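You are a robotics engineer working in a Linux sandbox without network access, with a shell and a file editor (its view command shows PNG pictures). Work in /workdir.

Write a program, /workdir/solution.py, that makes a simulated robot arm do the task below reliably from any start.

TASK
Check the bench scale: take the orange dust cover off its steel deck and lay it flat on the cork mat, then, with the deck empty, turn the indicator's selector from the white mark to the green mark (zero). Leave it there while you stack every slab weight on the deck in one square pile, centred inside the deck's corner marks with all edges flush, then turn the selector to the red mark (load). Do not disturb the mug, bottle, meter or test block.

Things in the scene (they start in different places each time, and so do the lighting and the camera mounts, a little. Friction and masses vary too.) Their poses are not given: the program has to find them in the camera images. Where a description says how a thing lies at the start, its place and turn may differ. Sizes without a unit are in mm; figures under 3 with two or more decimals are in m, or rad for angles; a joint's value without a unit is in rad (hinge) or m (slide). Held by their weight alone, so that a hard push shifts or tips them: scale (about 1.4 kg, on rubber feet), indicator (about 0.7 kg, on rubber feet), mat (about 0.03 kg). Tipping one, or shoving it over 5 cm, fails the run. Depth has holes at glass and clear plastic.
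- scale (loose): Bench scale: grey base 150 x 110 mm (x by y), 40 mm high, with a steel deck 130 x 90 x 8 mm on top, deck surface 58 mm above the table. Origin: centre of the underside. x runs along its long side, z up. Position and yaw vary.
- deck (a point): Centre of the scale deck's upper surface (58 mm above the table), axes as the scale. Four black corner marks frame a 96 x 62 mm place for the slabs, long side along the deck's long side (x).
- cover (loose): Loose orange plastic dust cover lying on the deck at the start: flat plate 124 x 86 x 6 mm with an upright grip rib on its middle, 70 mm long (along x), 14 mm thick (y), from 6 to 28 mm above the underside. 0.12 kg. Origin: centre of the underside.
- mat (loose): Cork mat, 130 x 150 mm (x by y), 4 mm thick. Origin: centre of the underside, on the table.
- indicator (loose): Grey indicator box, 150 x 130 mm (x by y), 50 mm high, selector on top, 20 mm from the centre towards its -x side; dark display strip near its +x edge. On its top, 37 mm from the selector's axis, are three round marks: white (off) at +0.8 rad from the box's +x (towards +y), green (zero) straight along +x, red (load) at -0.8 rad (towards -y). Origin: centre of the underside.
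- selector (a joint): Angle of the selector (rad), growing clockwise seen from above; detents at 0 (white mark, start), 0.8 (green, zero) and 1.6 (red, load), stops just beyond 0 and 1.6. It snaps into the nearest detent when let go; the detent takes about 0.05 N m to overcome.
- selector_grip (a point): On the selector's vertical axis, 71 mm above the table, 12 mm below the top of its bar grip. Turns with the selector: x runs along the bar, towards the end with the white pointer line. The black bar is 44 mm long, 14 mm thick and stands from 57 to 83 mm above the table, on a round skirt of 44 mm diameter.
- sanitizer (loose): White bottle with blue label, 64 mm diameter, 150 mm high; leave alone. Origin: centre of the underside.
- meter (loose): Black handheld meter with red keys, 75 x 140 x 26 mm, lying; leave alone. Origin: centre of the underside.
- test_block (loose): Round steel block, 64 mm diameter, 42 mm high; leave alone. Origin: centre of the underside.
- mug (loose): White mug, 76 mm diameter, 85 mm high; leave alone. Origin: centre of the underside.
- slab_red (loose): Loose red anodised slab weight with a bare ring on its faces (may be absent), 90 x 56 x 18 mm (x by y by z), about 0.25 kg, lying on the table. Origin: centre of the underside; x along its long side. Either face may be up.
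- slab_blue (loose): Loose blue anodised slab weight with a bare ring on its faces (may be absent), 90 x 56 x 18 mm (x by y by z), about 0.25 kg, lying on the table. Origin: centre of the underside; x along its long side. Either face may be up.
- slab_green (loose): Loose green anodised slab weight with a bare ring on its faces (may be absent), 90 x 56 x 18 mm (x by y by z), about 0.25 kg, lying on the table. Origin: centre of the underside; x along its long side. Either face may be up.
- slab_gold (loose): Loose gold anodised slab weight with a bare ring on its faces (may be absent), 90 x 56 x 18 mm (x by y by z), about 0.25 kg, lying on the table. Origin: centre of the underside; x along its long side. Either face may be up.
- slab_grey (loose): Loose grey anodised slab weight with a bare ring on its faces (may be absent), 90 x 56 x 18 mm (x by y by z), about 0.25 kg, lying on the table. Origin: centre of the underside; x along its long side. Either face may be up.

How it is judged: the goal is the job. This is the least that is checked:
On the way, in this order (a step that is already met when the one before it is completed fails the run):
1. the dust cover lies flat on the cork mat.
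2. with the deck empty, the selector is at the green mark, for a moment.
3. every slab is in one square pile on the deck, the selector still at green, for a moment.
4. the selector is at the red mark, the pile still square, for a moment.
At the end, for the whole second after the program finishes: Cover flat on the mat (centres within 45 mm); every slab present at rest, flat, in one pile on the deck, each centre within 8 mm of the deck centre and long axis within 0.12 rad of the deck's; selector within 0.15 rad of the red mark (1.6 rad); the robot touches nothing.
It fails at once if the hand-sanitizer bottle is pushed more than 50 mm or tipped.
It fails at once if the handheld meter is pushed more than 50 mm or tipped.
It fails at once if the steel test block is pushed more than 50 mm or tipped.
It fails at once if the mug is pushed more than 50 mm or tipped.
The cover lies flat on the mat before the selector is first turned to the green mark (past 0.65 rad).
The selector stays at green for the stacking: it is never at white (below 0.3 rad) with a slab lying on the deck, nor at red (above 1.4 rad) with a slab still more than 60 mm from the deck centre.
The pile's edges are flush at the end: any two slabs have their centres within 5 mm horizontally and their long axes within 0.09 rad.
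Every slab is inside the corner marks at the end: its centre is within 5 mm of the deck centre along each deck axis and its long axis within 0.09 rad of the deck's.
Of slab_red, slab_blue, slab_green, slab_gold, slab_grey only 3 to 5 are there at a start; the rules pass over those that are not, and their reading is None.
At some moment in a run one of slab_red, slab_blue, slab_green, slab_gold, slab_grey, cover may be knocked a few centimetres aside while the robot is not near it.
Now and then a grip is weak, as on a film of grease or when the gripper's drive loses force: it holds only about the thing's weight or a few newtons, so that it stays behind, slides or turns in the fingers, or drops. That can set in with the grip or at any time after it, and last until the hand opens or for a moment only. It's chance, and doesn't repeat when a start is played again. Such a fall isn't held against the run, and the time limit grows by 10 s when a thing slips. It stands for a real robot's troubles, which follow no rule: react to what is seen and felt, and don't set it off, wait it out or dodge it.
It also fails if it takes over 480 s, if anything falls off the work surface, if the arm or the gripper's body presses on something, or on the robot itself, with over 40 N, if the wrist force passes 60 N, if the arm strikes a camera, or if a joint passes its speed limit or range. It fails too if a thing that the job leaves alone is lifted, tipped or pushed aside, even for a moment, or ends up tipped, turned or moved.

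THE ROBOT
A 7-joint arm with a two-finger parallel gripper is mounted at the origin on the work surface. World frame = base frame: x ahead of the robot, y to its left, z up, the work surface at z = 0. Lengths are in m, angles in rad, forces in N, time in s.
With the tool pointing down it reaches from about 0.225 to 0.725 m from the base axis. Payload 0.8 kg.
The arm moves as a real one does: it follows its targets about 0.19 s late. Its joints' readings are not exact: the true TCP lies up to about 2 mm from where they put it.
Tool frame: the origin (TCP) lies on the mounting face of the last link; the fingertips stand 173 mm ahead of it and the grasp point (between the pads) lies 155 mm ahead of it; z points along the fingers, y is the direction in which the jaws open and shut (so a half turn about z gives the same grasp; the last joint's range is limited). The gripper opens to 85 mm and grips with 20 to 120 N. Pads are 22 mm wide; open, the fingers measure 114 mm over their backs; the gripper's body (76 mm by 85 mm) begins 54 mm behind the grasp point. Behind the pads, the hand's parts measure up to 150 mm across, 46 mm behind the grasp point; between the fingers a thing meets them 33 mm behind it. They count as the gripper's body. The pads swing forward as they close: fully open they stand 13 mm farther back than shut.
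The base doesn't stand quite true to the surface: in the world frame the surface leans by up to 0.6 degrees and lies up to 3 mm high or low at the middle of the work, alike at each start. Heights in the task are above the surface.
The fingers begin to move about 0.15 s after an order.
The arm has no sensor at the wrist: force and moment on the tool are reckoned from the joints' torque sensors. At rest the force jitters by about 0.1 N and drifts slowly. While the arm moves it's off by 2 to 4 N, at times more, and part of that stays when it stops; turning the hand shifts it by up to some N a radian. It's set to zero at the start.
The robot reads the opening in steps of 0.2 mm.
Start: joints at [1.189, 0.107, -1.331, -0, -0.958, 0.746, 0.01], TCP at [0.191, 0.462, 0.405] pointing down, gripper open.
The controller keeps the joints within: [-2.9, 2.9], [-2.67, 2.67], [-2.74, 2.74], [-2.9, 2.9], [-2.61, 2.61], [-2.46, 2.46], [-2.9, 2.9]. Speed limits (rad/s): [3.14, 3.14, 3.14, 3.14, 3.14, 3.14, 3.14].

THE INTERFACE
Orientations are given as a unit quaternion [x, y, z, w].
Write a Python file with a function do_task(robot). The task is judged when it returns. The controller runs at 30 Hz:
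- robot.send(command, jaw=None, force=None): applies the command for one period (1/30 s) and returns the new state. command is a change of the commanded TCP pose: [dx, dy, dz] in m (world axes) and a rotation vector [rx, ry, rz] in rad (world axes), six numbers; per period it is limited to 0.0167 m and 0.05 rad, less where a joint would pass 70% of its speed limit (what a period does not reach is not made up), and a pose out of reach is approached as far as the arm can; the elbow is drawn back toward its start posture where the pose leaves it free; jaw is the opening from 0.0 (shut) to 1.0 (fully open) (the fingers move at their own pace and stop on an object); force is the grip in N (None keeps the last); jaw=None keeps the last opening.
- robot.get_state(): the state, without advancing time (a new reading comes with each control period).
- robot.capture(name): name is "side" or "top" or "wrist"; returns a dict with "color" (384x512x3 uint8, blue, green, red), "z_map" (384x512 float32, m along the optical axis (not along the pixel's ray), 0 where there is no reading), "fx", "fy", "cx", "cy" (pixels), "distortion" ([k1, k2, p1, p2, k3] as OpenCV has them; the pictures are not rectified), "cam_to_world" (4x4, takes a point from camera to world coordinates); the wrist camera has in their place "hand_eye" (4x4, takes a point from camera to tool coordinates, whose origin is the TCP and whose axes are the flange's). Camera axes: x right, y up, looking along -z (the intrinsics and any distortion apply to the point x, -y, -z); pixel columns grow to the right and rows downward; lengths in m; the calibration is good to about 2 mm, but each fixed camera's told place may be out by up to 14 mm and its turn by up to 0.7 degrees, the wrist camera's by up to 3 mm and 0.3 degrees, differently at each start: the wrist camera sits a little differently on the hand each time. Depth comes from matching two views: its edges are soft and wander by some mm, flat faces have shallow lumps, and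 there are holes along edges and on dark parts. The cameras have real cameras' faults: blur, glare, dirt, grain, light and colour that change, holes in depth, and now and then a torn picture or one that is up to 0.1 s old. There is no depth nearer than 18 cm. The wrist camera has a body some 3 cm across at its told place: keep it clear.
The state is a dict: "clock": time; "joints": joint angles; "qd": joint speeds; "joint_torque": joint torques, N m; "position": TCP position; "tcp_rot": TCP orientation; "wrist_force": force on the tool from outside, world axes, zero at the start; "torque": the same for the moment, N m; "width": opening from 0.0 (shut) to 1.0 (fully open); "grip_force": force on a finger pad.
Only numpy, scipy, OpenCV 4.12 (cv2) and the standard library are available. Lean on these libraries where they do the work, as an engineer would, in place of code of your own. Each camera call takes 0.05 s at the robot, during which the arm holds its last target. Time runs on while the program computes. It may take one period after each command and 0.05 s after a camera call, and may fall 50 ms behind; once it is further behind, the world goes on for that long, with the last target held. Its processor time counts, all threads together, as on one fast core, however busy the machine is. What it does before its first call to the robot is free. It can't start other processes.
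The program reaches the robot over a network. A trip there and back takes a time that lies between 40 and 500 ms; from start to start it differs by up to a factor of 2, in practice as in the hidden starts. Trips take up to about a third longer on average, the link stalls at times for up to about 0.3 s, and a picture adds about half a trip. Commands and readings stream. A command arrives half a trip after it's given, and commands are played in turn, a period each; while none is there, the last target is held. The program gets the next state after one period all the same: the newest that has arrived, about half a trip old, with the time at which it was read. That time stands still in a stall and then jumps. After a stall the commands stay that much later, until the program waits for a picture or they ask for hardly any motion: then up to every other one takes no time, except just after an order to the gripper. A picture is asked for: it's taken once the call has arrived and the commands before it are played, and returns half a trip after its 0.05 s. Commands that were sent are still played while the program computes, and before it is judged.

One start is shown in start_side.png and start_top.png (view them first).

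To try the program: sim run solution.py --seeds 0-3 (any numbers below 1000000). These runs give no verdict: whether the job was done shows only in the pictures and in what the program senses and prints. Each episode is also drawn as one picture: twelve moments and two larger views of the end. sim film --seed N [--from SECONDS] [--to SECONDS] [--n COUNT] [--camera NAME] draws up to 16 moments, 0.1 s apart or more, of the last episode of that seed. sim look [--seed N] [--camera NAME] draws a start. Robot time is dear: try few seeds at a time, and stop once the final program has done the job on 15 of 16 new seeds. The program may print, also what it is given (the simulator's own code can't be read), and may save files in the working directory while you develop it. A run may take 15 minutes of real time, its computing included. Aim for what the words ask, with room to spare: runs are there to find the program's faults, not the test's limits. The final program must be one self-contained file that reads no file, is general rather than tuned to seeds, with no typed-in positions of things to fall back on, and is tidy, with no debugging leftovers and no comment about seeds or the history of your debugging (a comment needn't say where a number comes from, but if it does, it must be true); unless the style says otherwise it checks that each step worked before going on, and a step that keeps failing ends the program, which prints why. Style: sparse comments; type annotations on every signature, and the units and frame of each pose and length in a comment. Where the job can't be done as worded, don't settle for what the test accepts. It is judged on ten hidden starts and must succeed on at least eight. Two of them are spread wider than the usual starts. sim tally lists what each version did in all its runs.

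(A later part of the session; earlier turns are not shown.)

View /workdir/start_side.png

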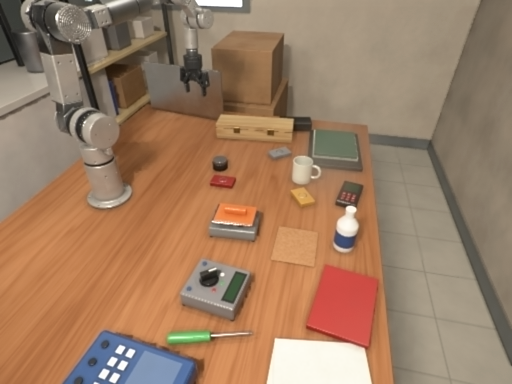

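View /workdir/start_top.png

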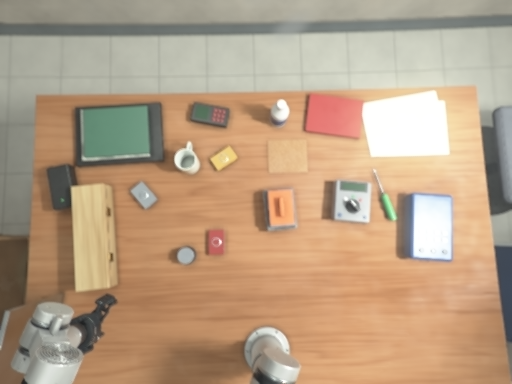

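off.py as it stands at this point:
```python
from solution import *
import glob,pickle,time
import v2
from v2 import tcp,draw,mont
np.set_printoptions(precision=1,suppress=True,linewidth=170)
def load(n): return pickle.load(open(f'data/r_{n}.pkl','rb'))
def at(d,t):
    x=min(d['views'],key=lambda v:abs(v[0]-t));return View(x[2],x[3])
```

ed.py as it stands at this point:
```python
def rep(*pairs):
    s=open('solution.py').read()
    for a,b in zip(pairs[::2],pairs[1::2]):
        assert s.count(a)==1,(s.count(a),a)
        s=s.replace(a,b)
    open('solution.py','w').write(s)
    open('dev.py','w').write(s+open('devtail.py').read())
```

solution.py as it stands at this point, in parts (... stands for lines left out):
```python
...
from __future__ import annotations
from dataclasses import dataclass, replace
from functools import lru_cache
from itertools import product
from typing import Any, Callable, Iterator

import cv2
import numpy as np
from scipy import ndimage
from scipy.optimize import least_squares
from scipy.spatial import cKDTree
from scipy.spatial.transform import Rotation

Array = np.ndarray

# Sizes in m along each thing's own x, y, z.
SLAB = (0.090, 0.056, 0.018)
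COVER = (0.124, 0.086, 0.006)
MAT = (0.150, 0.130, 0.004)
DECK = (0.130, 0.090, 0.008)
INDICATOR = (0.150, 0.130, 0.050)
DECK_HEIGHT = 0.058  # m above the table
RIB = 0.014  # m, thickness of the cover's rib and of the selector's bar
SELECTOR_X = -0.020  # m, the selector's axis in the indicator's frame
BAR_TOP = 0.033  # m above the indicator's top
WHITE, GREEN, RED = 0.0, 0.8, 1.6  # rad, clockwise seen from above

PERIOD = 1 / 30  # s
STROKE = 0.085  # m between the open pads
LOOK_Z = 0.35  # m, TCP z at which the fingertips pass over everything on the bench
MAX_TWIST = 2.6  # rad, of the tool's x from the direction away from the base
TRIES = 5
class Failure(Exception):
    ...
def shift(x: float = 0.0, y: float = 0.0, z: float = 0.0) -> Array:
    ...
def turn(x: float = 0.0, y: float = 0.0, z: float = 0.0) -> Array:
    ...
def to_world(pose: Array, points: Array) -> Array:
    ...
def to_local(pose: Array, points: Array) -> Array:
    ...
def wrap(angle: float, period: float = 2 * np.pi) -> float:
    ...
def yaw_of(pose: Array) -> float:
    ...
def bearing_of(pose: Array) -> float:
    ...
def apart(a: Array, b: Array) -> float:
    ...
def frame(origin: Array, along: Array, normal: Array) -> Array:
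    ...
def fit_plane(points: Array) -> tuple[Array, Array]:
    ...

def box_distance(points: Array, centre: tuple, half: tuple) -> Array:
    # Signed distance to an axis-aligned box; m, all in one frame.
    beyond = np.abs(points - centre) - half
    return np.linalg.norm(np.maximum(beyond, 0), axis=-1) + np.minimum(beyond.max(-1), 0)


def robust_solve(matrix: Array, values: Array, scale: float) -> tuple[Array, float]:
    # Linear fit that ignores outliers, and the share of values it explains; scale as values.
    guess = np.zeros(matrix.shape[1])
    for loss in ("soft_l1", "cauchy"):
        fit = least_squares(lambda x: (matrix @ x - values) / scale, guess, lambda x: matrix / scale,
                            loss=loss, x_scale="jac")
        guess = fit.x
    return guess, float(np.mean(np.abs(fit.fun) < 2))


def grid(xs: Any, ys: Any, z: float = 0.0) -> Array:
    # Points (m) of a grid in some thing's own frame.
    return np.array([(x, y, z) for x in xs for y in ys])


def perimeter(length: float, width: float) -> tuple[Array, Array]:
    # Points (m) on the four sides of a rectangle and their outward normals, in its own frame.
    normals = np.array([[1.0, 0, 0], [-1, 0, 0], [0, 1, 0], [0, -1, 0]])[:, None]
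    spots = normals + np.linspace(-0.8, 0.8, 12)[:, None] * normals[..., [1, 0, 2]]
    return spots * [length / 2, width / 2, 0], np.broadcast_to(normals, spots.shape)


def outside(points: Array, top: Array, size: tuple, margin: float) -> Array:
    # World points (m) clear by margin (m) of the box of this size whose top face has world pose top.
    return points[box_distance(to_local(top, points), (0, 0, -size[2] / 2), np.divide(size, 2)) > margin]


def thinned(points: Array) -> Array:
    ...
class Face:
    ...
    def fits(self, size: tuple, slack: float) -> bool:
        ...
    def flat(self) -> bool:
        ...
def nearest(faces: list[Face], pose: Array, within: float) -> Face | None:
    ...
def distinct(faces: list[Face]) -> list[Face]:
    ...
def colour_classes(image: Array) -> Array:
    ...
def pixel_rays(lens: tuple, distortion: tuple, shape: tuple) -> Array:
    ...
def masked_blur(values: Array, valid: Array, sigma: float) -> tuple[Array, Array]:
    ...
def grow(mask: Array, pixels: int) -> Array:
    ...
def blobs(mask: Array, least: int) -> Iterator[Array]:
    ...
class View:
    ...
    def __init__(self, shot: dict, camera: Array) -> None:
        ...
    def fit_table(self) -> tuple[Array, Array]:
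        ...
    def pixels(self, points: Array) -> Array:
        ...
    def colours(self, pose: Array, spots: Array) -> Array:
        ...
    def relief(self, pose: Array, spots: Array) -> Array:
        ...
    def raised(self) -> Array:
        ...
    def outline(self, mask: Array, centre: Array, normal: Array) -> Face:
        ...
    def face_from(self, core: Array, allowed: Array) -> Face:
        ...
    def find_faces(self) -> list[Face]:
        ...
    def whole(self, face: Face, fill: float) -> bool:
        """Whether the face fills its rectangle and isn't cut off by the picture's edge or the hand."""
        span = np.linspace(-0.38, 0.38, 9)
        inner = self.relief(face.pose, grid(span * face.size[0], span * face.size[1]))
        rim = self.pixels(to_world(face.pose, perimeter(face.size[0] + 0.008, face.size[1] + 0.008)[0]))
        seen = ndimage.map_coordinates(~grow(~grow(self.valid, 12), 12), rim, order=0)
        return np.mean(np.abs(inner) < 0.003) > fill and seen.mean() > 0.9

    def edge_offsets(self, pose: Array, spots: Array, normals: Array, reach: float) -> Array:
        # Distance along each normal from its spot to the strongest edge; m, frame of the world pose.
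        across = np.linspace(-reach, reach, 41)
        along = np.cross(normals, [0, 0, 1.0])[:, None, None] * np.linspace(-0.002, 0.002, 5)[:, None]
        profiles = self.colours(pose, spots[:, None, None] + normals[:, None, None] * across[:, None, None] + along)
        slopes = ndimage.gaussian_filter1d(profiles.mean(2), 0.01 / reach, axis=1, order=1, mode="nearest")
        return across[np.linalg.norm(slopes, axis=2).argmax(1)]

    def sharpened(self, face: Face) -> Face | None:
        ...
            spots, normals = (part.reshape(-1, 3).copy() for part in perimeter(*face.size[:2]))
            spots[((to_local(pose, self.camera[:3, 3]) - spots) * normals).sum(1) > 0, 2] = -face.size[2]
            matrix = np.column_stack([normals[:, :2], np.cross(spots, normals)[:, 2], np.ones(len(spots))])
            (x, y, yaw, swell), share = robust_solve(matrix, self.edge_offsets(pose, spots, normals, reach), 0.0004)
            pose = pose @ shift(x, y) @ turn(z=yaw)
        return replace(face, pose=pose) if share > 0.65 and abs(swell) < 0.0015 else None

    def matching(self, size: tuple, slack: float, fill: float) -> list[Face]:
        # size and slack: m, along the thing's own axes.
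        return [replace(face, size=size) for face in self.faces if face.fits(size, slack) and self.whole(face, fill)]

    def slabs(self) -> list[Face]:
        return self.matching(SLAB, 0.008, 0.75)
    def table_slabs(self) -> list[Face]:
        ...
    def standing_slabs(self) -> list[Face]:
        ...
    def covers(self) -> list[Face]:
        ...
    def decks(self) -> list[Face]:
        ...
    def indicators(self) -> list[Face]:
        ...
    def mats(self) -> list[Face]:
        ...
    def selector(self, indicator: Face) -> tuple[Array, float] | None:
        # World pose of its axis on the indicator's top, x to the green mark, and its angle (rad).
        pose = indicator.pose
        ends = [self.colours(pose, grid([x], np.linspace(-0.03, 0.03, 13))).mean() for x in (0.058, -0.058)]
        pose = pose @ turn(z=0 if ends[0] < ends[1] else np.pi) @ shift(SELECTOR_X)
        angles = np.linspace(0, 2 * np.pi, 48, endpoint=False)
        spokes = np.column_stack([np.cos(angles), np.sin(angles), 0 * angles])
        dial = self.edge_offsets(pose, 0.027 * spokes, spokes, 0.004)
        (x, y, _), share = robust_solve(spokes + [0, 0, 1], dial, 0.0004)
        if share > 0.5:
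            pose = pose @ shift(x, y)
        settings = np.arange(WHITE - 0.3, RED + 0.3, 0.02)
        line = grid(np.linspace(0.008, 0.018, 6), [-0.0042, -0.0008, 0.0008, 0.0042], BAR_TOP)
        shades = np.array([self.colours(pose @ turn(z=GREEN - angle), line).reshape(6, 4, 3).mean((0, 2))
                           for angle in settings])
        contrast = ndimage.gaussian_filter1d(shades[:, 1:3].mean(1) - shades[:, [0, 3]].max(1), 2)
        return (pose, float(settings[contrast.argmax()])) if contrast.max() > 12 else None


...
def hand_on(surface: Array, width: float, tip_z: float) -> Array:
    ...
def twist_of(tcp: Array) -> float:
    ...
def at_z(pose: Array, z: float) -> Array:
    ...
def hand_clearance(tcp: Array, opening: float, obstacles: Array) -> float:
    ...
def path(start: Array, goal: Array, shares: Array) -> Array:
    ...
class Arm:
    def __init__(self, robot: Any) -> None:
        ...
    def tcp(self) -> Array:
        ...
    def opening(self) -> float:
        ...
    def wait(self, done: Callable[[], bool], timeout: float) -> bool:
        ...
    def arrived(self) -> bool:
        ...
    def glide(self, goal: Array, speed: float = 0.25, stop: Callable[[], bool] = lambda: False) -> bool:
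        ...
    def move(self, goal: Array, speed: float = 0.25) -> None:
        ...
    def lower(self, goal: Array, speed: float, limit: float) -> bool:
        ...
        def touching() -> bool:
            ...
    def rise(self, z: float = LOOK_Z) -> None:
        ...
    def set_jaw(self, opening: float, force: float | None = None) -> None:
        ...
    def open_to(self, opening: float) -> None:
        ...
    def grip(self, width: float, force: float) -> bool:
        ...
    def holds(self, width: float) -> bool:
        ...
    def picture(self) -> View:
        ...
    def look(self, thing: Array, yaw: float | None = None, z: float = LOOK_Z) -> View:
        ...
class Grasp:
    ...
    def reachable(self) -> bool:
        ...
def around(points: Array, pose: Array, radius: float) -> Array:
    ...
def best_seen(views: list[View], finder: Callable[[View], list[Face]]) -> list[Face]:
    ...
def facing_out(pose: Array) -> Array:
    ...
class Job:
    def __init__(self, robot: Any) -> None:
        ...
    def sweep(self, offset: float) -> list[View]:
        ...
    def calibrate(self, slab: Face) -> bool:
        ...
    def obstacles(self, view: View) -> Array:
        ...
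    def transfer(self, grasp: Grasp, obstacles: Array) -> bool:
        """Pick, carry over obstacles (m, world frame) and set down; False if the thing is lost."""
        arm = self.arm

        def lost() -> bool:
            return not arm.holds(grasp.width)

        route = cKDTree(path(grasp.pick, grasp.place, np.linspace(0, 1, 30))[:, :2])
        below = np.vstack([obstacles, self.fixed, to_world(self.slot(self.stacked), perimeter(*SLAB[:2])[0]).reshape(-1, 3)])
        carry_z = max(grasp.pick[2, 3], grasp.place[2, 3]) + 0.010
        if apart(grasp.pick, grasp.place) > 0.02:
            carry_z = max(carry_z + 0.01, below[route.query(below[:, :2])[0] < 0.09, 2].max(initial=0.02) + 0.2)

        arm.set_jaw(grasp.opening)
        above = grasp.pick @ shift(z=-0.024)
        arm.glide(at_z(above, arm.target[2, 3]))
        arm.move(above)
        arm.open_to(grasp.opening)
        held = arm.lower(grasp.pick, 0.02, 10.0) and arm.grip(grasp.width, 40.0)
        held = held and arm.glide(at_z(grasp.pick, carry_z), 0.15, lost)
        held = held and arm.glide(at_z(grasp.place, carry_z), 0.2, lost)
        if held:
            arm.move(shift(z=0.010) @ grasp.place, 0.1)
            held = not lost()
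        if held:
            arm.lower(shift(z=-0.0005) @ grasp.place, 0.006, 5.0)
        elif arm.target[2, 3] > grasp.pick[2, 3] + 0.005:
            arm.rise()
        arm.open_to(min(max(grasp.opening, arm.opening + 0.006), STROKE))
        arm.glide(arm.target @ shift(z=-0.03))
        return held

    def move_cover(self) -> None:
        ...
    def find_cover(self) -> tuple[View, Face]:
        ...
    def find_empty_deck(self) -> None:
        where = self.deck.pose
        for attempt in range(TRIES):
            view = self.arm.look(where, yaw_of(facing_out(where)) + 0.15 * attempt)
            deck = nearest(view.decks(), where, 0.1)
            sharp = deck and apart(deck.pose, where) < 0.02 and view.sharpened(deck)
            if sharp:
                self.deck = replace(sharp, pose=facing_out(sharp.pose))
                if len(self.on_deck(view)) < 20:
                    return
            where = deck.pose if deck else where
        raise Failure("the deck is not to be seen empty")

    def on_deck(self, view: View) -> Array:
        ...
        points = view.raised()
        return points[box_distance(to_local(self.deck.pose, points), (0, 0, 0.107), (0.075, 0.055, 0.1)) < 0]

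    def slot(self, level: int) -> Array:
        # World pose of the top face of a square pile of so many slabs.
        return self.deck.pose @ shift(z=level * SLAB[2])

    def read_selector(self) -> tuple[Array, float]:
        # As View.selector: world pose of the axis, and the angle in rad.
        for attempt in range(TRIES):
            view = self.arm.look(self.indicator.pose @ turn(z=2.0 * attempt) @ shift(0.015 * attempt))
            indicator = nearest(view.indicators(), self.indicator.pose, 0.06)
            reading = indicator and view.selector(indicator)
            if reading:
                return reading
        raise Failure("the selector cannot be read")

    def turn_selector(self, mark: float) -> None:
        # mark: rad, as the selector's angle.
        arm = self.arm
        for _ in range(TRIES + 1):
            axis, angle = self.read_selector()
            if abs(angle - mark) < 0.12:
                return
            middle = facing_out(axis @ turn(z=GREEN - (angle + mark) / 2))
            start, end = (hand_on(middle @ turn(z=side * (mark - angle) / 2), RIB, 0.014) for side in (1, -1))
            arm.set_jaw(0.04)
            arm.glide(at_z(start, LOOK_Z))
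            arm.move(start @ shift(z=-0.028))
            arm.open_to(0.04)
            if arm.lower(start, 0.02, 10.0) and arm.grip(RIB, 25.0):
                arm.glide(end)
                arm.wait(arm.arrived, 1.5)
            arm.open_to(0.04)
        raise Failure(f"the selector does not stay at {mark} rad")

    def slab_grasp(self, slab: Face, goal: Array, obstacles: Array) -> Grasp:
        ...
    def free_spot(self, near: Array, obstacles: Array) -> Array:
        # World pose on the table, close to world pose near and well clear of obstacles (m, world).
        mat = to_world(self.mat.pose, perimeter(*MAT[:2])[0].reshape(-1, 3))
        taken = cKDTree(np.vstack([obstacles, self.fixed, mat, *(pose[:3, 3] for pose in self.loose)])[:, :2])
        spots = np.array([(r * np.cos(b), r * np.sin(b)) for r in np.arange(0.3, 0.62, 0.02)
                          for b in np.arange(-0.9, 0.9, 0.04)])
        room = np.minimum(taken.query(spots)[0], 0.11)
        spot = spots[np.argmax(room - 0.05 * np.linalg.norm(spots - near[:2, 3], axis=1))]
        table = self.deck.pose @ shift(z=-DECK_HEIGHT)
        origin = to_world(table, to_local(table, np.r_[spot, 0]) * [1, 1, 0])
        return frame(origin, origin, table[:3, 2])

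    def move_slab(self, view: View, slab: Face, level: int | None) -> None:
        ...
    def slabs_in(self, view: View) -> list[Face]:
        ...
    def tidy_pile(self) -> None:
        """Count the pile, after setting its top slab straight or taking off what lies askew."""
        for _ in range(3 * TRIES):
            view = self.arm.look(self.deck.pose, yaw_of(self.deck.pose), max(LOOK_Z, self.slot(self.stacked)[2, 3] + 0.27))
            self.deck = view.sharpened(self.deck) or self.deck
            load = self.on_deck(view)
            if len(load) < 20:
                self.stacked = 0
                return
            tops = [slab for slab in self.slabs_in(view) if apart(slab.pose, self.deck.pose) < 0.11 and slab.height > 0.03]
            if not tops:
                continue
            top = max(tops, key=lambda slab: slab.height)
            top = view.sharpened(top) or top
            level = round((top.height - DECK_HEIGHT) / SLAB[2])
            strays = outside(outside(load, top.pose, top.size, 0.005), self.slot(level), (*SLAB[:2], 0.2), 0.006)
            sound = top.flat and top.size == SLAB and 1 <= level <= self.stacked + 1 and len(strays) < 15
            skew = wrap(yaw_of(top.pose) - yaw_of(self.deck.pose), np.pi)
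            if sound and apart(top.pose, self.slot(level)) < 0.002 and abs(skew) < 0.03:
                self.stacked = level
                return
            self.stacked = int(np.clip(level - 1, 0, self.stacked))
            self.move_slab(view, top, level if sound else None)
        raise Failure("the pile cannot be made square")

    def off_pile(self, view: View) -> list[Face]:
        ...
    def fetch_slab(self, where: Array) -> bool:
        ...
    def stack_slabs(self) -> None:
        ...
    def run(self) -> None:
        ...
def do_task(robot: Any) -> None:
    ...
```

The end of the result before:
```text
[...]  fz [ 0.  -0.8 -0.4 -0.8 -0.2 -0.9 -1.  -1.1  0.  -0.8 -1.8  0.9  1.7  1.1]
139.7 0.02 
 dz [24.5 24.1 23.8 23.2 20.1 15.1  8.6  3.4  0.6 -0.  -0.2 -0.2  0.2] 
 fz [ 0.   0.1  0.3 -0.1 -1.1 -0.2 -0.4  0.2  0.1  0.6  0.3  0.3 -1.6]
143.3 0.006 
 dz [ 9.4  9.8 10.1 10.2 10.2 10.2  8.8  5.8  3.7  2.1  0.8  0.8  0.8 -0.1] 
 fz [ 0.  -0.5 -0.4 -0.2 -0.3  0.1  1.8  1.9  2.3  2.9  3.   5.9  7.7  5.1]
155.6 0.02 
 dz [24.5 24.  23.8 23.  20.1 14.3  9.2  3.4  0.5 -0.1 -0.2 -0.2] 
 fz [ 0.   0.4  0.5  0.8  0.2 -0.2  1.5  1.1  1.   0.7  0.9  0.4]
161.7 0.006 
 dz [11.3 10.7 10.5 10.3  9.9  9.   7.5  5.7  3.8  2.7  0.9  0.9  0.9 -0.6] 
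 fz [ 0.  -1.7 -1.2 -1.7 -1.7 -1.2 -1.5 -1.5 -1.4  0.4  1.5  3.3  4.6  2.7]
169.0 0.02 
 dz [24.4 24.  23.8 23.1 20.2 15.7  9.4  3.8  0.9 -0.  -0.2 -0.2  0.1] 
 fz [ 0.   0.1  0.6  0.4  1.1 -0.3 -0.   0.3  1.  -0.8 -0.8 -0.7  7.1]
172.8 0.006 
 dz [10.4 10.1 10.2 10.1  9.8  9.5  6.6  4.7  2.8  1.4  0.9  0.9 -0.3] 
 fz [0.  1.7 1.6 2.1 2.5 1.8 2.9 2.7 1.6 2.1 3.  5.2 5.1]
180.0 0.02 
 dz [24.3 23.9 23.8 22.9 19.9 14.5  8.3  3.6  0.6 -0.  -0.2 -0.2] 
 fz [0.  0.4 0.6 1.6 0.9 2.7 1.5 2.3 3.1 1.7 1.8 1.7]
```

```bash
cd /workdir; python3 - <<'E'
from off import *
d=load(72003)
for t in(54,64.7):
  v=at(d,t);p,_=v.selector(v.indicators()[0]);a=np.linspace(0,6.28,48);sp=np.c_[np.cos(a),np.sin(a),0*a]
  print(np.array([v.colours(p,sp*r).mean() for r in np.arange(.023,.030,.0005)]))
E
python3 - <<'E'
from ed import rep
s=open('solution.py').read()
def between(a,b): return s[s.index(a):s.index(b)]
rep(between('def robust_solve','def grid('),'',
'from scipy.optimize import least_squares\n','',
between('def perimeter(','def outside('),'''def rectangle(length: float, width: float, shares: Any = np.linspace(-0.8, 0.8, 12)) -> Array:
    # Points (m) along its four sides and their outward normals, in its own frame.
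    normals = np.array([[1.0, 0, 0], [-1, 0, 0], [0, 1, 0], [0, -1, 0]])[:, None]
    spots = (normals + np.asarray(shares)[:, None] * normals[..., [1, 0, 2]]) * [length / 2, width / 2, 0]
    return np.stack([spots, np.broadcast_to(normals, spots.shape)]).reshape(2, -1, 3)


def circle(radius: float, count: int) -> Array:
    # Points (m) along it and their outward normals, in its own frame.
    angles = np.linspace(0, 2 * np.pi, count, endpoint=False)
    normals = np.column_stack([np.cos(angles), np.sin(angles), 0 * angles])
    return np.stack([radius * normals, normals])


# Edges of the markings on top faces, as points (m) and normals in the face's frame.
SLAB_RING = np.hstack([circle(0.013, 16), circle(0.016, 16)])
CORNER_MARKS = np.hstack([rectangle(0.096, 0.062, (-0.86, -0.8, 0.8, 0.86)),
                          rectangle(0.092, 0.058, (-0.88, -0.82, 0.82, 0.88))])
DIAL = circle(0.026, 48)


'''
,between('    def edge_offsets','    def matching('),'''    def aligned(self, pose: Array, edges: Array, play: float = 0.07) -> Array | None:
        """The world pose, moved up to 4 mm and turned up to play rad, at which edges match the picture's."""
        spots, normals = edges  # m, frame of the pose
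        step = 0.0002  # m
        across = np.arange(-35, 36) * step
        along = np.cross(normals, [0, 0, 1.0])[:, None, None] * np.linspace(-0.0015, 0.0015, 3)[:, None]
        profiles = self.colours(pose, spots[:, None, None] + normals[:, None, None] * across[:, None, None] + along)
        slopes = np.linalg.norm(ndimage.gaussian_filter1d(profiles.mean(2), 2, axis=1, order=1), axis=2)
        # Every clear edge counts about the same, so that a bolder one close by can't take over.
        strength = np.minimum(slopes / (0.45 * slopes.max(1, keepdims=True) + 1.0), 1) ** 2
        peaks = strength * (slopes == ndimage.maximum_filter1d(slopes, 7, axis=1))
        support = ndimage.gaussian_filter1d(peaks, 2.5, axis=1) * 2.5 * np.sqrt(2 * np.pi)
        effect = np.vstack([normals[:, :2].T, np.cross(spots, normals)[:, 2]])
        best = np.zeros(3)
        for zoom in (1.0, 0.15):
            trials = best + zoom * np.mgrid[-1:1:17j, -1:1:17j, -1:1:11j].reshape(3, -1).T * [0.004, 0.004, play]
            columns = (trials @ effect - across[0]) / step
            rows = np.broadcast_to(np.arange(len(spots)), columns.shape)
            scores = ndimage.map_coordinates(support, [rows, columns], order=1).mean(1)
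            best = trials[scores.argmax()]
        self.score = scores.max()
        return pose @ shift(*best[:2]) @ turn(z=best[2]) if scores.max() > 0.35 else None

    def sharpened(self, face: Face, *markings: Array) -> Face | None:
        """The face moved so that its box's silhouette and its markings lie on the picture's edges."""
        edges = rectangle(*face.size[:2])
        side_shows = ((to_local(face.pose, self.camera[:3, 3]) - edges[0]) * edges[1]).sum(1) > 0
        edges[0, side_shows, 2] = -face.size[2]
        pose = self.aligned(face.pose, np.hstack([edges, *markings, *[SLAB_RING] * (face.size == SLAB)]))
        return None if pose is None else replace(face, pose=pose)

''',
between('        angles = np.linspace(0, 2 * np.pi, 48','        settings = '),'''        pose = self.aligned(pose, DIAL, play=0.0)
        if pose is None:
            return None
''',
'perimeter(face.size[0] + 0.008','rectangle(face.size[0] + 0.008',
'perimeter(*SLAB[:2])[0]).reshape(-1, 3)','rectangle(*SLAB[:2])[0])',
'perimeter(*MAT[:2])[0].reshape(-1, 3)','rectangle(*MAT[:2])[0]',
'view.sharpened(deck)','view.sharpened(deck, CORNER_MARKS)',
'self.slot(self.stacked)[2, 3] + 0.27','self.slot(self.stacked + 1)[2, 3] + 0.28',
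'shift(z=-0.0005) @ grasp.place','grasp.place')
E
python3 - <<'E'
from off import *
d=load(72003)
v=at(d,50.8);dk=v.sharpened(v.decks()[0],CORNER_MARKS);dk.pose=facing_out(dk.pose);print(dk.pose[:3,3]*1e3,v.score)
for t,tag,sh,cam in d['views']:
    v=View(sh,cam);o=''
    for x in v.slabs():
        if apart(x.pose,cam)<.04:
            t0=time.process_time();y=v.sharpened(x);o+=f' {v.score:.2f} {y and to_local(x.pose,y.pose[:3,3])*1e3} {y and wrap(yaw_of(y.pose)-yaw_of(x.pose),np.pi):.3f}'
            if x.height>.06 : o+=f' rel {to_local(dk.pose,y.pose[:3,3])*1e3} {wrap(yaw_of(y.pose)-yaw_of(dk.pose),np.pi):.3f}'
    if 'tidy_pile' in tag: y=v.sharpened(dk);o+=f' deck {v.score:.2f} {y and to_local(dk.pose,y.pose[:3,3])*1e3}'
    if 'read_selector' in tag: r=v.selector(v.indicators()[0]);o+=f'{r[0][:3,3]*1e3} {r[1]} {v.score}'
    print(t,tag[1],o)
v=at(d,50.8)
print([(v.sharpened(Face(dk.pose@shift(x,y,-.04)@turn(z=x*30),SLAB,.018)),round(v.score,2))[1] for x in(-.03,0,.03,.06) for y in(-.2,-.25)])
E
```

```text
[ 82.6  80.1  80.4  81.8  86.2  99.4 122.6 144.1 155.6 160.5 164.1 166.4 168.  168.8]
[ 81.8  79.9  80.6  82.1  86.3  99.4 121.3 138.8 148.6 154.3 158.5 161.4 162.4 163.1]
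[526.8 133.7  58.8] 0.5506120378227519
4.6 __init__ 
7.3 __init__ 
10.0 __init__ 
12.6 __init__ 
14.8 __init__ 
17.4 __init__ 
19.8 __init__  0.62 [ 0.1 -0.3  0. ] -0.026
23.6 calibrate  0.63 [ 0.4 -0.2 -0. ] 0.002
29.1 calibrate  0.62 [-0.   0.5 -0. ] 0.010
33.0 find_cover 
48.0 find_cover 
50.8 find_empty_deck 
54.0 read_selector [ 362.6 -338.    47. ] 2.7755575615628914e-16 0.8811593634712424
64.7 read_selector [ 362.6 -337.6   47.1] 0.8000000000000009 0.8181209845823698
67.6 fetch_slab  0.63 [ 0.  -0.9 -0. ] 0.044
80.9 tidy_pile  0.73 [ 0.2 -0.2 -0. ] -0.010 rel [ 3.5 -1.2 18.3] 0.007 deck 0.66 [ 0.  -3.6 -0. ]
92.2 tidy_pile  0.77 [-0.4  0.   0. ] -0.006 rel [ 1.4 -0.3 18.3] -0.011 deck 0.69 [ 0.4 -3.7  0. ]
103.3 tidy_pile  0.70 [ 0.1 -0.1 -0. ] -0.016 rel [ 1.7 -1.3 18.2] 0.005 deck 0.69 [ 0.  -3.6 -0. ]
105.6 fetch_slab  0.63 [-0.4  0.1 -0. ] -0.024
119.5 tidy_pile  0.68 [-0.4 -0.2 -0. ] -0.010 rel [ 0.9 -1.2 36. ] -0.008 deck 0.64 [-0.  -0.2  0. ]
121.9 fetch_slab  0.69 [-0.7 -0.   0. ] 0.000
137.0 tidy_pile  0.71 [ 0.  -0.4  0. ] -0.002 rel [ 2.5 -0.8 54.1] 0.019 deck 0.66 [-0.1  0.1 -0. ]
148.0 tidy_pile  0.69 [-0.1 -0.4  0. ] 0.010 rel [ 0.9 -1.2 54.1] 0.002 deck 0.61 [-0.3 -3.6  0. ]
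150.4 fetch_slab 
152.4 fetch_slab  0.62 [-0.9 -0.2 -0. ] 0.008
166.3 tidy_pile  0.51 [-1.3 -0.3 -0. ] -0.003 rel [-0.8 -1.3 72.2] 0.002 deck 0.66 [-0.  -0.2 -0. ]
177.3 tidy_pile  0.61 [-0.3 -0.3  0. ] -0.003 rel [ 3.9 -1.3 72.2] -0.003 deck 0.68 [-0.  -0.2 -0. ]
188.2 tidy_pile  0.58 [-1.2 -0.2 -0. ] 0.000 rel [-1.  -1.2 72.1] 0.003 deck 0.66 [-0.1 -3.5 -0. ]
200.1 tidy_pile  deck 0.69 [ 0.  -3.5  0. ]
201.1 tidy_pile  deck 0.66 [-0.2 -0.  -0. ]
202.7 tidy_pile  deck 0.56 [ 2.2  0.  -0. ]
204.3 tidy_pile  deck 0.67 [-0.1 -3.5  0. ]
205.2 tidy_pile  0.49 [-0.1 -0.2  0. ] -0.003 rel [ 4.4 -1.  72. ] 0.006 deck 0.60 [0. 0. 0.]
216.1 tidy_pile  deck 0.66 [-0.1 -3.5  0. ]
217.6 tidy_pile  0.59 [-0.2  0.1 -0. ] 0.008 rel [-1.8 -1.  72.1] 0.002 deck 0.60 [0. 0. 0.]
228.7 tidy_pile  deck 0.66 [ 0.1 -3.5 -0. ]
229.6 tidy_pile  0.63 [-0.2 -0.1 -0. ] 0.006 rel [ 4.7 -1.1 72.1] 0.012 deck 0.63 [ 0.  -3.4 -0. ]
240.7 tidy_pile  0.61 [-0.3 -0.2 -0. ] 0.002 rel [-0.7 -1.1 72.1] 0.004 deck 0.56 [ 4.6 -0.   0. ]
251.5 tidy_pile  0.58 [-0.1 -0.3  0. ] -0.006 rel [ 4.  -1.1 72.2] 0.007 deck 0.59 [-3.6 -3.4 -0. ]
262.4 tidy_pile  0.56 [-0.1 -0.2 -0. ] 0.002 rel [ 0.2 -1.2 72.2] 0.007 deck 0.68 [-0.2 -0.1 -0. ]
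[np.float64(0.22), np.float64(0.22), np.float64(0.19), np.float64(0.17), np.float64(0.2), np.float64(0.21), np.float64(0.25), np.float64(0.18)]
```

```bash
cd /workdir; python3 - <<'E'
from off import *
np.set_printoptions(precision=0,linewidth=200)
d=load(72003)
def prof(v,p,size):
    e=rectangle(*size[:2]);ds=np.arange(-.005,.0051,.0005)
    P=np.array([v.colours(p,e[0]+e[1]*x).reshape(4,12,3).mean(1) for x in ds])
    print(np.linalg.norm(np.gradient(P,axis=0),axis=2).T)
print(np.arange(-50,51,5))
prof(at(d,50.8),d['deck'],DECK);prof(at(d,119.5),d['deck'],DECK)
for t in(23.6,67.6,105.6,119.5,166.3):
    v=at(d,t);s=v.sharpened(nearest(v.slabs(),v.camera,.05));prof(v,s.pose,SLAB)
v=at(d,50.8);g=np.mgrid[.08:-.08:1000j,.064:-.064:800j];im=np.uint8(v.colours(d['deck'],np.dstack([g[0],g[1],0*g[0]]))).copy()
for p in rectangle(.13,.09)[0]: cv2.circle(im,(int(400-p[1]/.00016),int(500-p[0]/.00016)),2,(0,0,255),-1)
cv2.imwrite('m.png',im)
E
```

View /workdir/m.png

```text
[-50 -45 -40 -35 -30 -25 -20 -15 -10  -5   0   5  10  15  20  25  30  35  40  45  50]
[[ 1.  1.  0.  0.  1.  4. 21. 48. 60. 45. 21.  6.  1.  4.  7.  3. 10. 14.  7. 12. 18.]
 [ 1.  1.  3.  5.  7.  1. 17. 31. 38. 17. 23. 32.  9.  7.  5.  6. 25. 40. 27. 13. 10.]
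 [ 1.  1.  1.  2.  1. 13. 34. 43. 24.  1.  8.  6.  2.  0.  1.  1.  2.  3.  6.  8.  8.]
 [ 0.  0.  1.  0.  2. 16. 42. 48. 17.  8.  9.  3.  1.  2.  5.  6.  6.  6.  7.  8.  9.]]
[[ 1.  1.  1.  1.  1.  0.  7. 22. 28. 14.  0.  2.  3. 11. 19. 20.  6. 13.  8.  9. 14.]
 [ 1.  1.  2.  3.  8. 11. 14. 39. 26. 12. 16. 43. 17. 16. 10.  8. 17. 49. 37. 11.  6.]
 [ 1.  0.  2.  3.  3. 18. 35. 32.  7. 11. 11.  5.  1.  1.  2.  2.  3.  5.  8.  7.  8.]
 [ 0.  0.  1.  1.  0.  9. 34. 48. 23.  7. 12.  6.  2.  1.  3.  5.  5.  6.  7.  8. 10.]]
[[ 1.  1.  2.  2.  3.  8. 18. 29. 35. 37. 28. 13.  3.  3.  4.  8. 11.  8.  4.  4.  5.]
 [ 1.  1.  1.  2.  2.  3.  4.  7. 24. 39. 38. 20.  4.  3.  3.  4.  6.  7.  6.  4.  3.]
 [ 1.  1.  1.  2.  3.  6.  8.  4. 21. 43. 45. 22.  4.  3.  4.  6.  8.  8.  6.  4.  4.]
 [ 1.  1.  2.  3.  3.  4. 17. 32. 38. 38. 33. 19.  5.  5.  4.  3.  3.  6.  6.  4.  2.]]
[[ 1.  1.  1.  3.  7. 13. 18. 21. 21. 17. 11.  6.  3.  3.  3.  3.  2.  2.  4.  4.  4.]
 [ 1.  1.  2.  4.  7. 10. 13. 12.  6.  7. 15. 16. 10.  5.  2.  4.  7.  8.  9.  7.  6.]
 [ 1.  1.  3.  6.  8.  9.  9.  9.  7.  4.  4.  4.  6.  7.  9. 10.  8.  8.  6.  5.  4.]
 [ 1.  1.  2.  3.  4.  4.  4.  3.  3.  4.  4.  3.  3.  4.  4.  4.  4.  4.  3.  4.  4.]]
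[[ 2.  2.  4.  5.  8. 14. 19. 17. 13. 13. 13. 10.  8.  7.  8.  8.  6.  6.  5.  5.  5.]
 [ 1.  2.  2.  4.  6.  9. 11. 11. 12. 14. 14. 12. 11.  9.  8.  7.  6.  6.  4.  3.  3.]
 [ 2.  2.  3.  4.  6.  8.  9. 11. 13. 14. 13. 11. 10.  8.  7.  7.  6.  4.  3.  3.  4.]
 [ 1.  2.  3.  4.  8. 13. 15. 17. 20. 19. 16. 12.  9.  7.  6.  5.  5.  5.  4.  4.  4.]]
[[ 2.  1.  2.  3.  5. 13. 31. 23. 14. 24. 16.  6.  4.  2.  3.  4.  5.  4.  3.  1.  1.]
 [ 1.  1.  2.  3. 13. 23. 16. 13. 32. 29.  7.  6.  4.  3.  2.  4.  3.  2.  2.  2.  2.]
 [ 1.  1.  1.  2.  4. 10. 16. 11. 24. 41. 29. 11.  5.  4.  4.  3.  2.  1.  1.  4.  5.]
 [ 0.  1.  1.  1.  5. 11. 18.  9. 36. 58. 38. 12.  5.  4.  3.  3.  2.  1.  2.  3.  3.]]
[[ 0.  0.  0.  0.  0.  1.  2.  4.  8. 29. 47. 24. 14. 12.  8.  5.  3.  1.  3. 17. 27.]
 [ 5.  8. 13. 16. 13. 10. 12. 12.  6. 11. 22.  6. 40. 43. 18. 30. 49.  3. 17.  8. 13.]
 [ 0.  0.  1.  1.  3.  5. 12. 16. 14. 13. 14. 11.  8.  6.  4.  2.  3.  3. 11. 35. 46.]
 [ 0.  1.  1.  2.  3.  4.  9. 15. 11. 20. 20. 12.  8.  5.  3.  2.  1.  7. 31. 50. 51.]]
```

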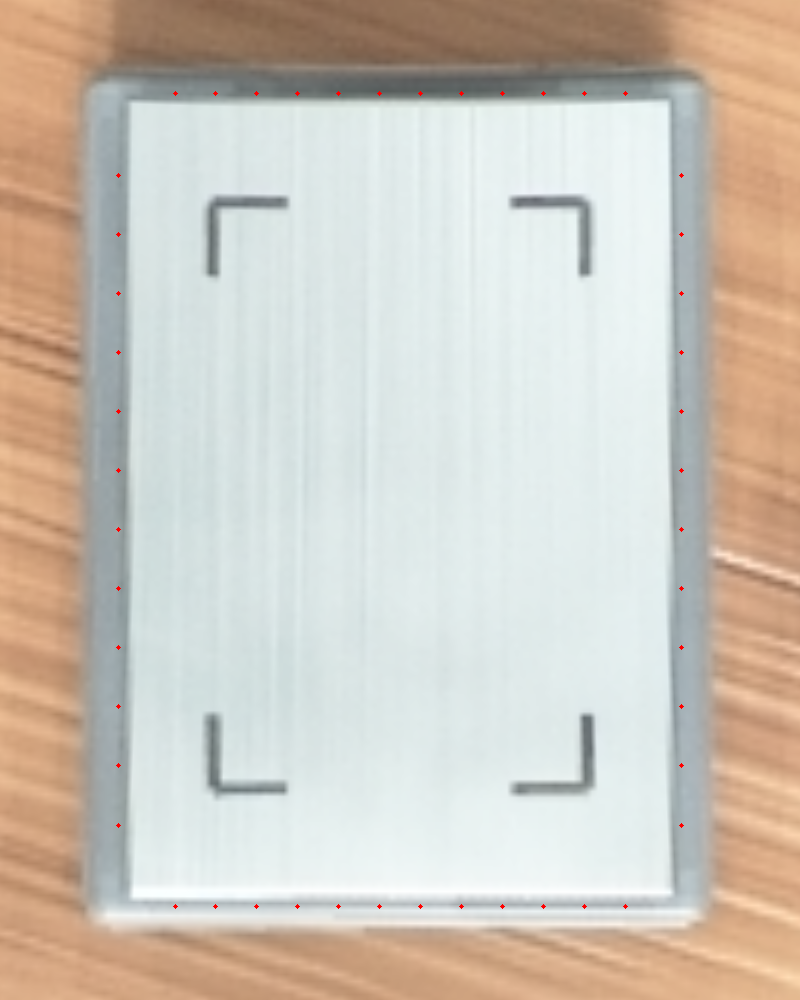

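```bash
cd /workdir; python3 - <<'E'
from ed import rep
rep('''        edges = rectangle(*face.size[:2])
''','''        edges = rectangle(face.size[0] - 0.0005, face.size[1] - 0.0005)
        bevel = rectangle(face.size[0] - 2 * CHAMFER, face.size[1] - 2 * CHAMFER)
''','np.hstack([edges, *markings','np.hstack([edges, bevel, *markings',
'DECK_HEIGHT = ','CHAMFER = 0.0015  # m, round the top faces of deck and slabs\nDECK_HEIGHT = ')
E
cat >> off.py <<'E'
def ortho(v,f,w=400,span=.07):
    g=np.mgrid[span:-span:w*1j,span:-span:w*1j];im=np.uint8(v.colours(f.pose,np.dstack([g[0],g[1],0*g[0]]))).copy();k=(w-1)/2/span
    for p in rectangle(*f.size[:2])[0]: cv2.circle(im,(round((w-1)/2-p[1]*k),round((w-1)/2-p[0]*k)),1,(255,0,255),-1)
    return im
E
cat > v3.py <<'E'
from off import *
import sys
d=load(sys.argv[1]);ims=[];dk=None
for t,tag,sh,cam in d['views']:
    v=View(sh,cam);o=''
    if 'find_empty_deck' in tag and v.decks():
        dk=v.sharpened(v.decks()[0],CORNER_MARKS);dk.pose=facing_out(dk.pose);print(dk.pose[:3,3]*1e3,v.score);ims.append(ortho(v,dk))
    for x in v.slabs():
        if apart(x.pose,cam)<.04:
            y=v.sharpened(x) or x;o+=f' {v.score:.2f} {to_local(x.pose,y.pose[:3,3])*1e3} {wrap(yaw_of(y.pose)-yaw_of(x.pose),np.pi):.3f}'
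            ims.append(cv2.putText(ortho(v,y),str(t),(5,20),0,.6,(0,0,0),2))
            if x.height>.06 : o+=f' rel {to_local(dk.pose,y.pose[:3,3])*1e3} {wrap(yaw_of(y.pose)-yaw_of(dk.pose),np.pi):.3f}'
    if 'tidy_pile' in tag: y=v.sharpened(dk);o+=f' deck {v.score:.2f} {y and to_local(dk.pose,y.pose[:3,3])*1e3}'
    if o:print(t,tag[1],o)
mont(ims[:16],4)
E
python3 v3.py 72003
```

View /workdir/m.png

```text
19.8 __init__  0.50 [ 0.1 -0.4  0. ] -0.026
23.6 calibrate  0.54 [ 0.3 -0.1 -0. ] -0.002
29.1 calibrate  0.56 [0.  0.6 0. ] 0.006
[527.5 132.1  58.8] 0.6207410048646922
67.6 fetch_slab  0.71 [ 0.2 -0.9  0. ] -0.010
80.9 tidy_pile  0.75 [ 0.3 -0.2  0. ] -0.008 rel [ 3.3  0.5 18.3] 0.007 deck 0.61 [ 0.  -0.1  0. ]
92.2 tidy_pile  0.81 [-0.2  0.  -0. ] 0.000 rel [ 1.3  1.5 18.3] -0.007 deck 0.62 [ 0.2 -0.1 -0. ]
103.3 tidy_pile  0.77 [ 0.1 -0.1 -0. ] -0.012 rel [ 1.5  0.5 18.2] 0.007 deck 0.62 [ 0.  -0.1  0. ]
105.6 fetch_slab  0.68 [-0.6  0.   0. ] 0.014
119.5 tidy_pile  0.74 [-0.4 -0.3  0. ] 0.002 rel [ 0.6  0.5 36. ] 0.003 deck 0.64 [ 0.1 -0.1  0. ]
121.9 fetch_slab  0.72 [-0.6 -0.   0. ] -0.002
137.0 tidy_pile  0.69 [ 0.1 -0.3 -0. ] -0.004 rel [ 2.3  0.9 54.1] 0.015 deck 0.57 [-0.   0.2 -0. ]
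148.0 tidy_pile  0.66 [ 0.2 -0.4  0. ] 0.014 rel [ 0.9  0.6 54.1] 0.004 deck 0.60 [0. 0. 0.]
152.4 fetch_slab  0.54 [-0.7 -0.2  0. ] 0.011
166.3 tidy_pile  0.56 [ 0.2 -0.4  0. ] -0.003 rel [ 0.4  0.4 72.2] -0.000 deck 0.55 [0. 0. 0.]
177.3 tidy_pile  0.65 [-0.2 -0.3  0. ] 0.004 rel [ 3.8  0.5 72.2] 0.003 deck 0.60 [ 0.7 -0.   0. ]
188.2 tidy_pile  0.59 [-0.2 -0.3 -0. ] -0.006 rel [-0.2  0.6 72.1] -0.005 deck 0.57 [ 1.4  0.  -0. ]
200.1 tidy_pile  deck 0.62 [ 0.8 -0.  -0. ]
201.1 tidy_pile  deck 0.59 [-1.4 -0.   0. ]
202.7 tidy_pile  deck 0.58 [-0.2 -0.   0. ]
204.3 tidy_pile  deck 0.59 [-0.2 -0.  -0. ]
205.2 tidy_pile  0.58 [-0.  -0.3 -0. ] -0.003 rel [ 4.3  0.7 72. ] 0.003 deck 0.57 [-1.4  0.1 -0. ]
216.1 tidy_pile  deck 0.58 [0. 0. 0.]
217.6 tidy_pile  0.61 [-0.2  0.  -0. ] 0.000 rel [-2.   0.7 72.1] -0.008 deck 0.53 [0. 0. 0.]
228.7 tidy_pile  deck 0.63 [ 0.8  0.  -0. ]
229.6 tidy_pile  0.65 [-0.1 -0.2  0. ] 0.004 rel [ 4.5  0.6 72.1] 0.008 deck 0.59 [-0.3 -0.   0. ]
240.7 tidy_pile  0.62 [ 0.  -0.3  0. ] -0.003 rel [-0.6  0.5 72.1] -0.003 deck 0.61 [ 2.  0. -0.]
251.5 tidy_pile  0.65 [-0.1 -0.4 -0. ] -0.010 rel [ 3.7  0.6 72.2] 0.001 deck 0.55 [-2. -0.  0.]
262.4 tidy_pile  0.62 [-0.1 -0.3 -0. ] -0.003 rel [ 0.   0.5 72.2] -0.001 deck 0.61 [ 1.4  0.  -0. ]
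```

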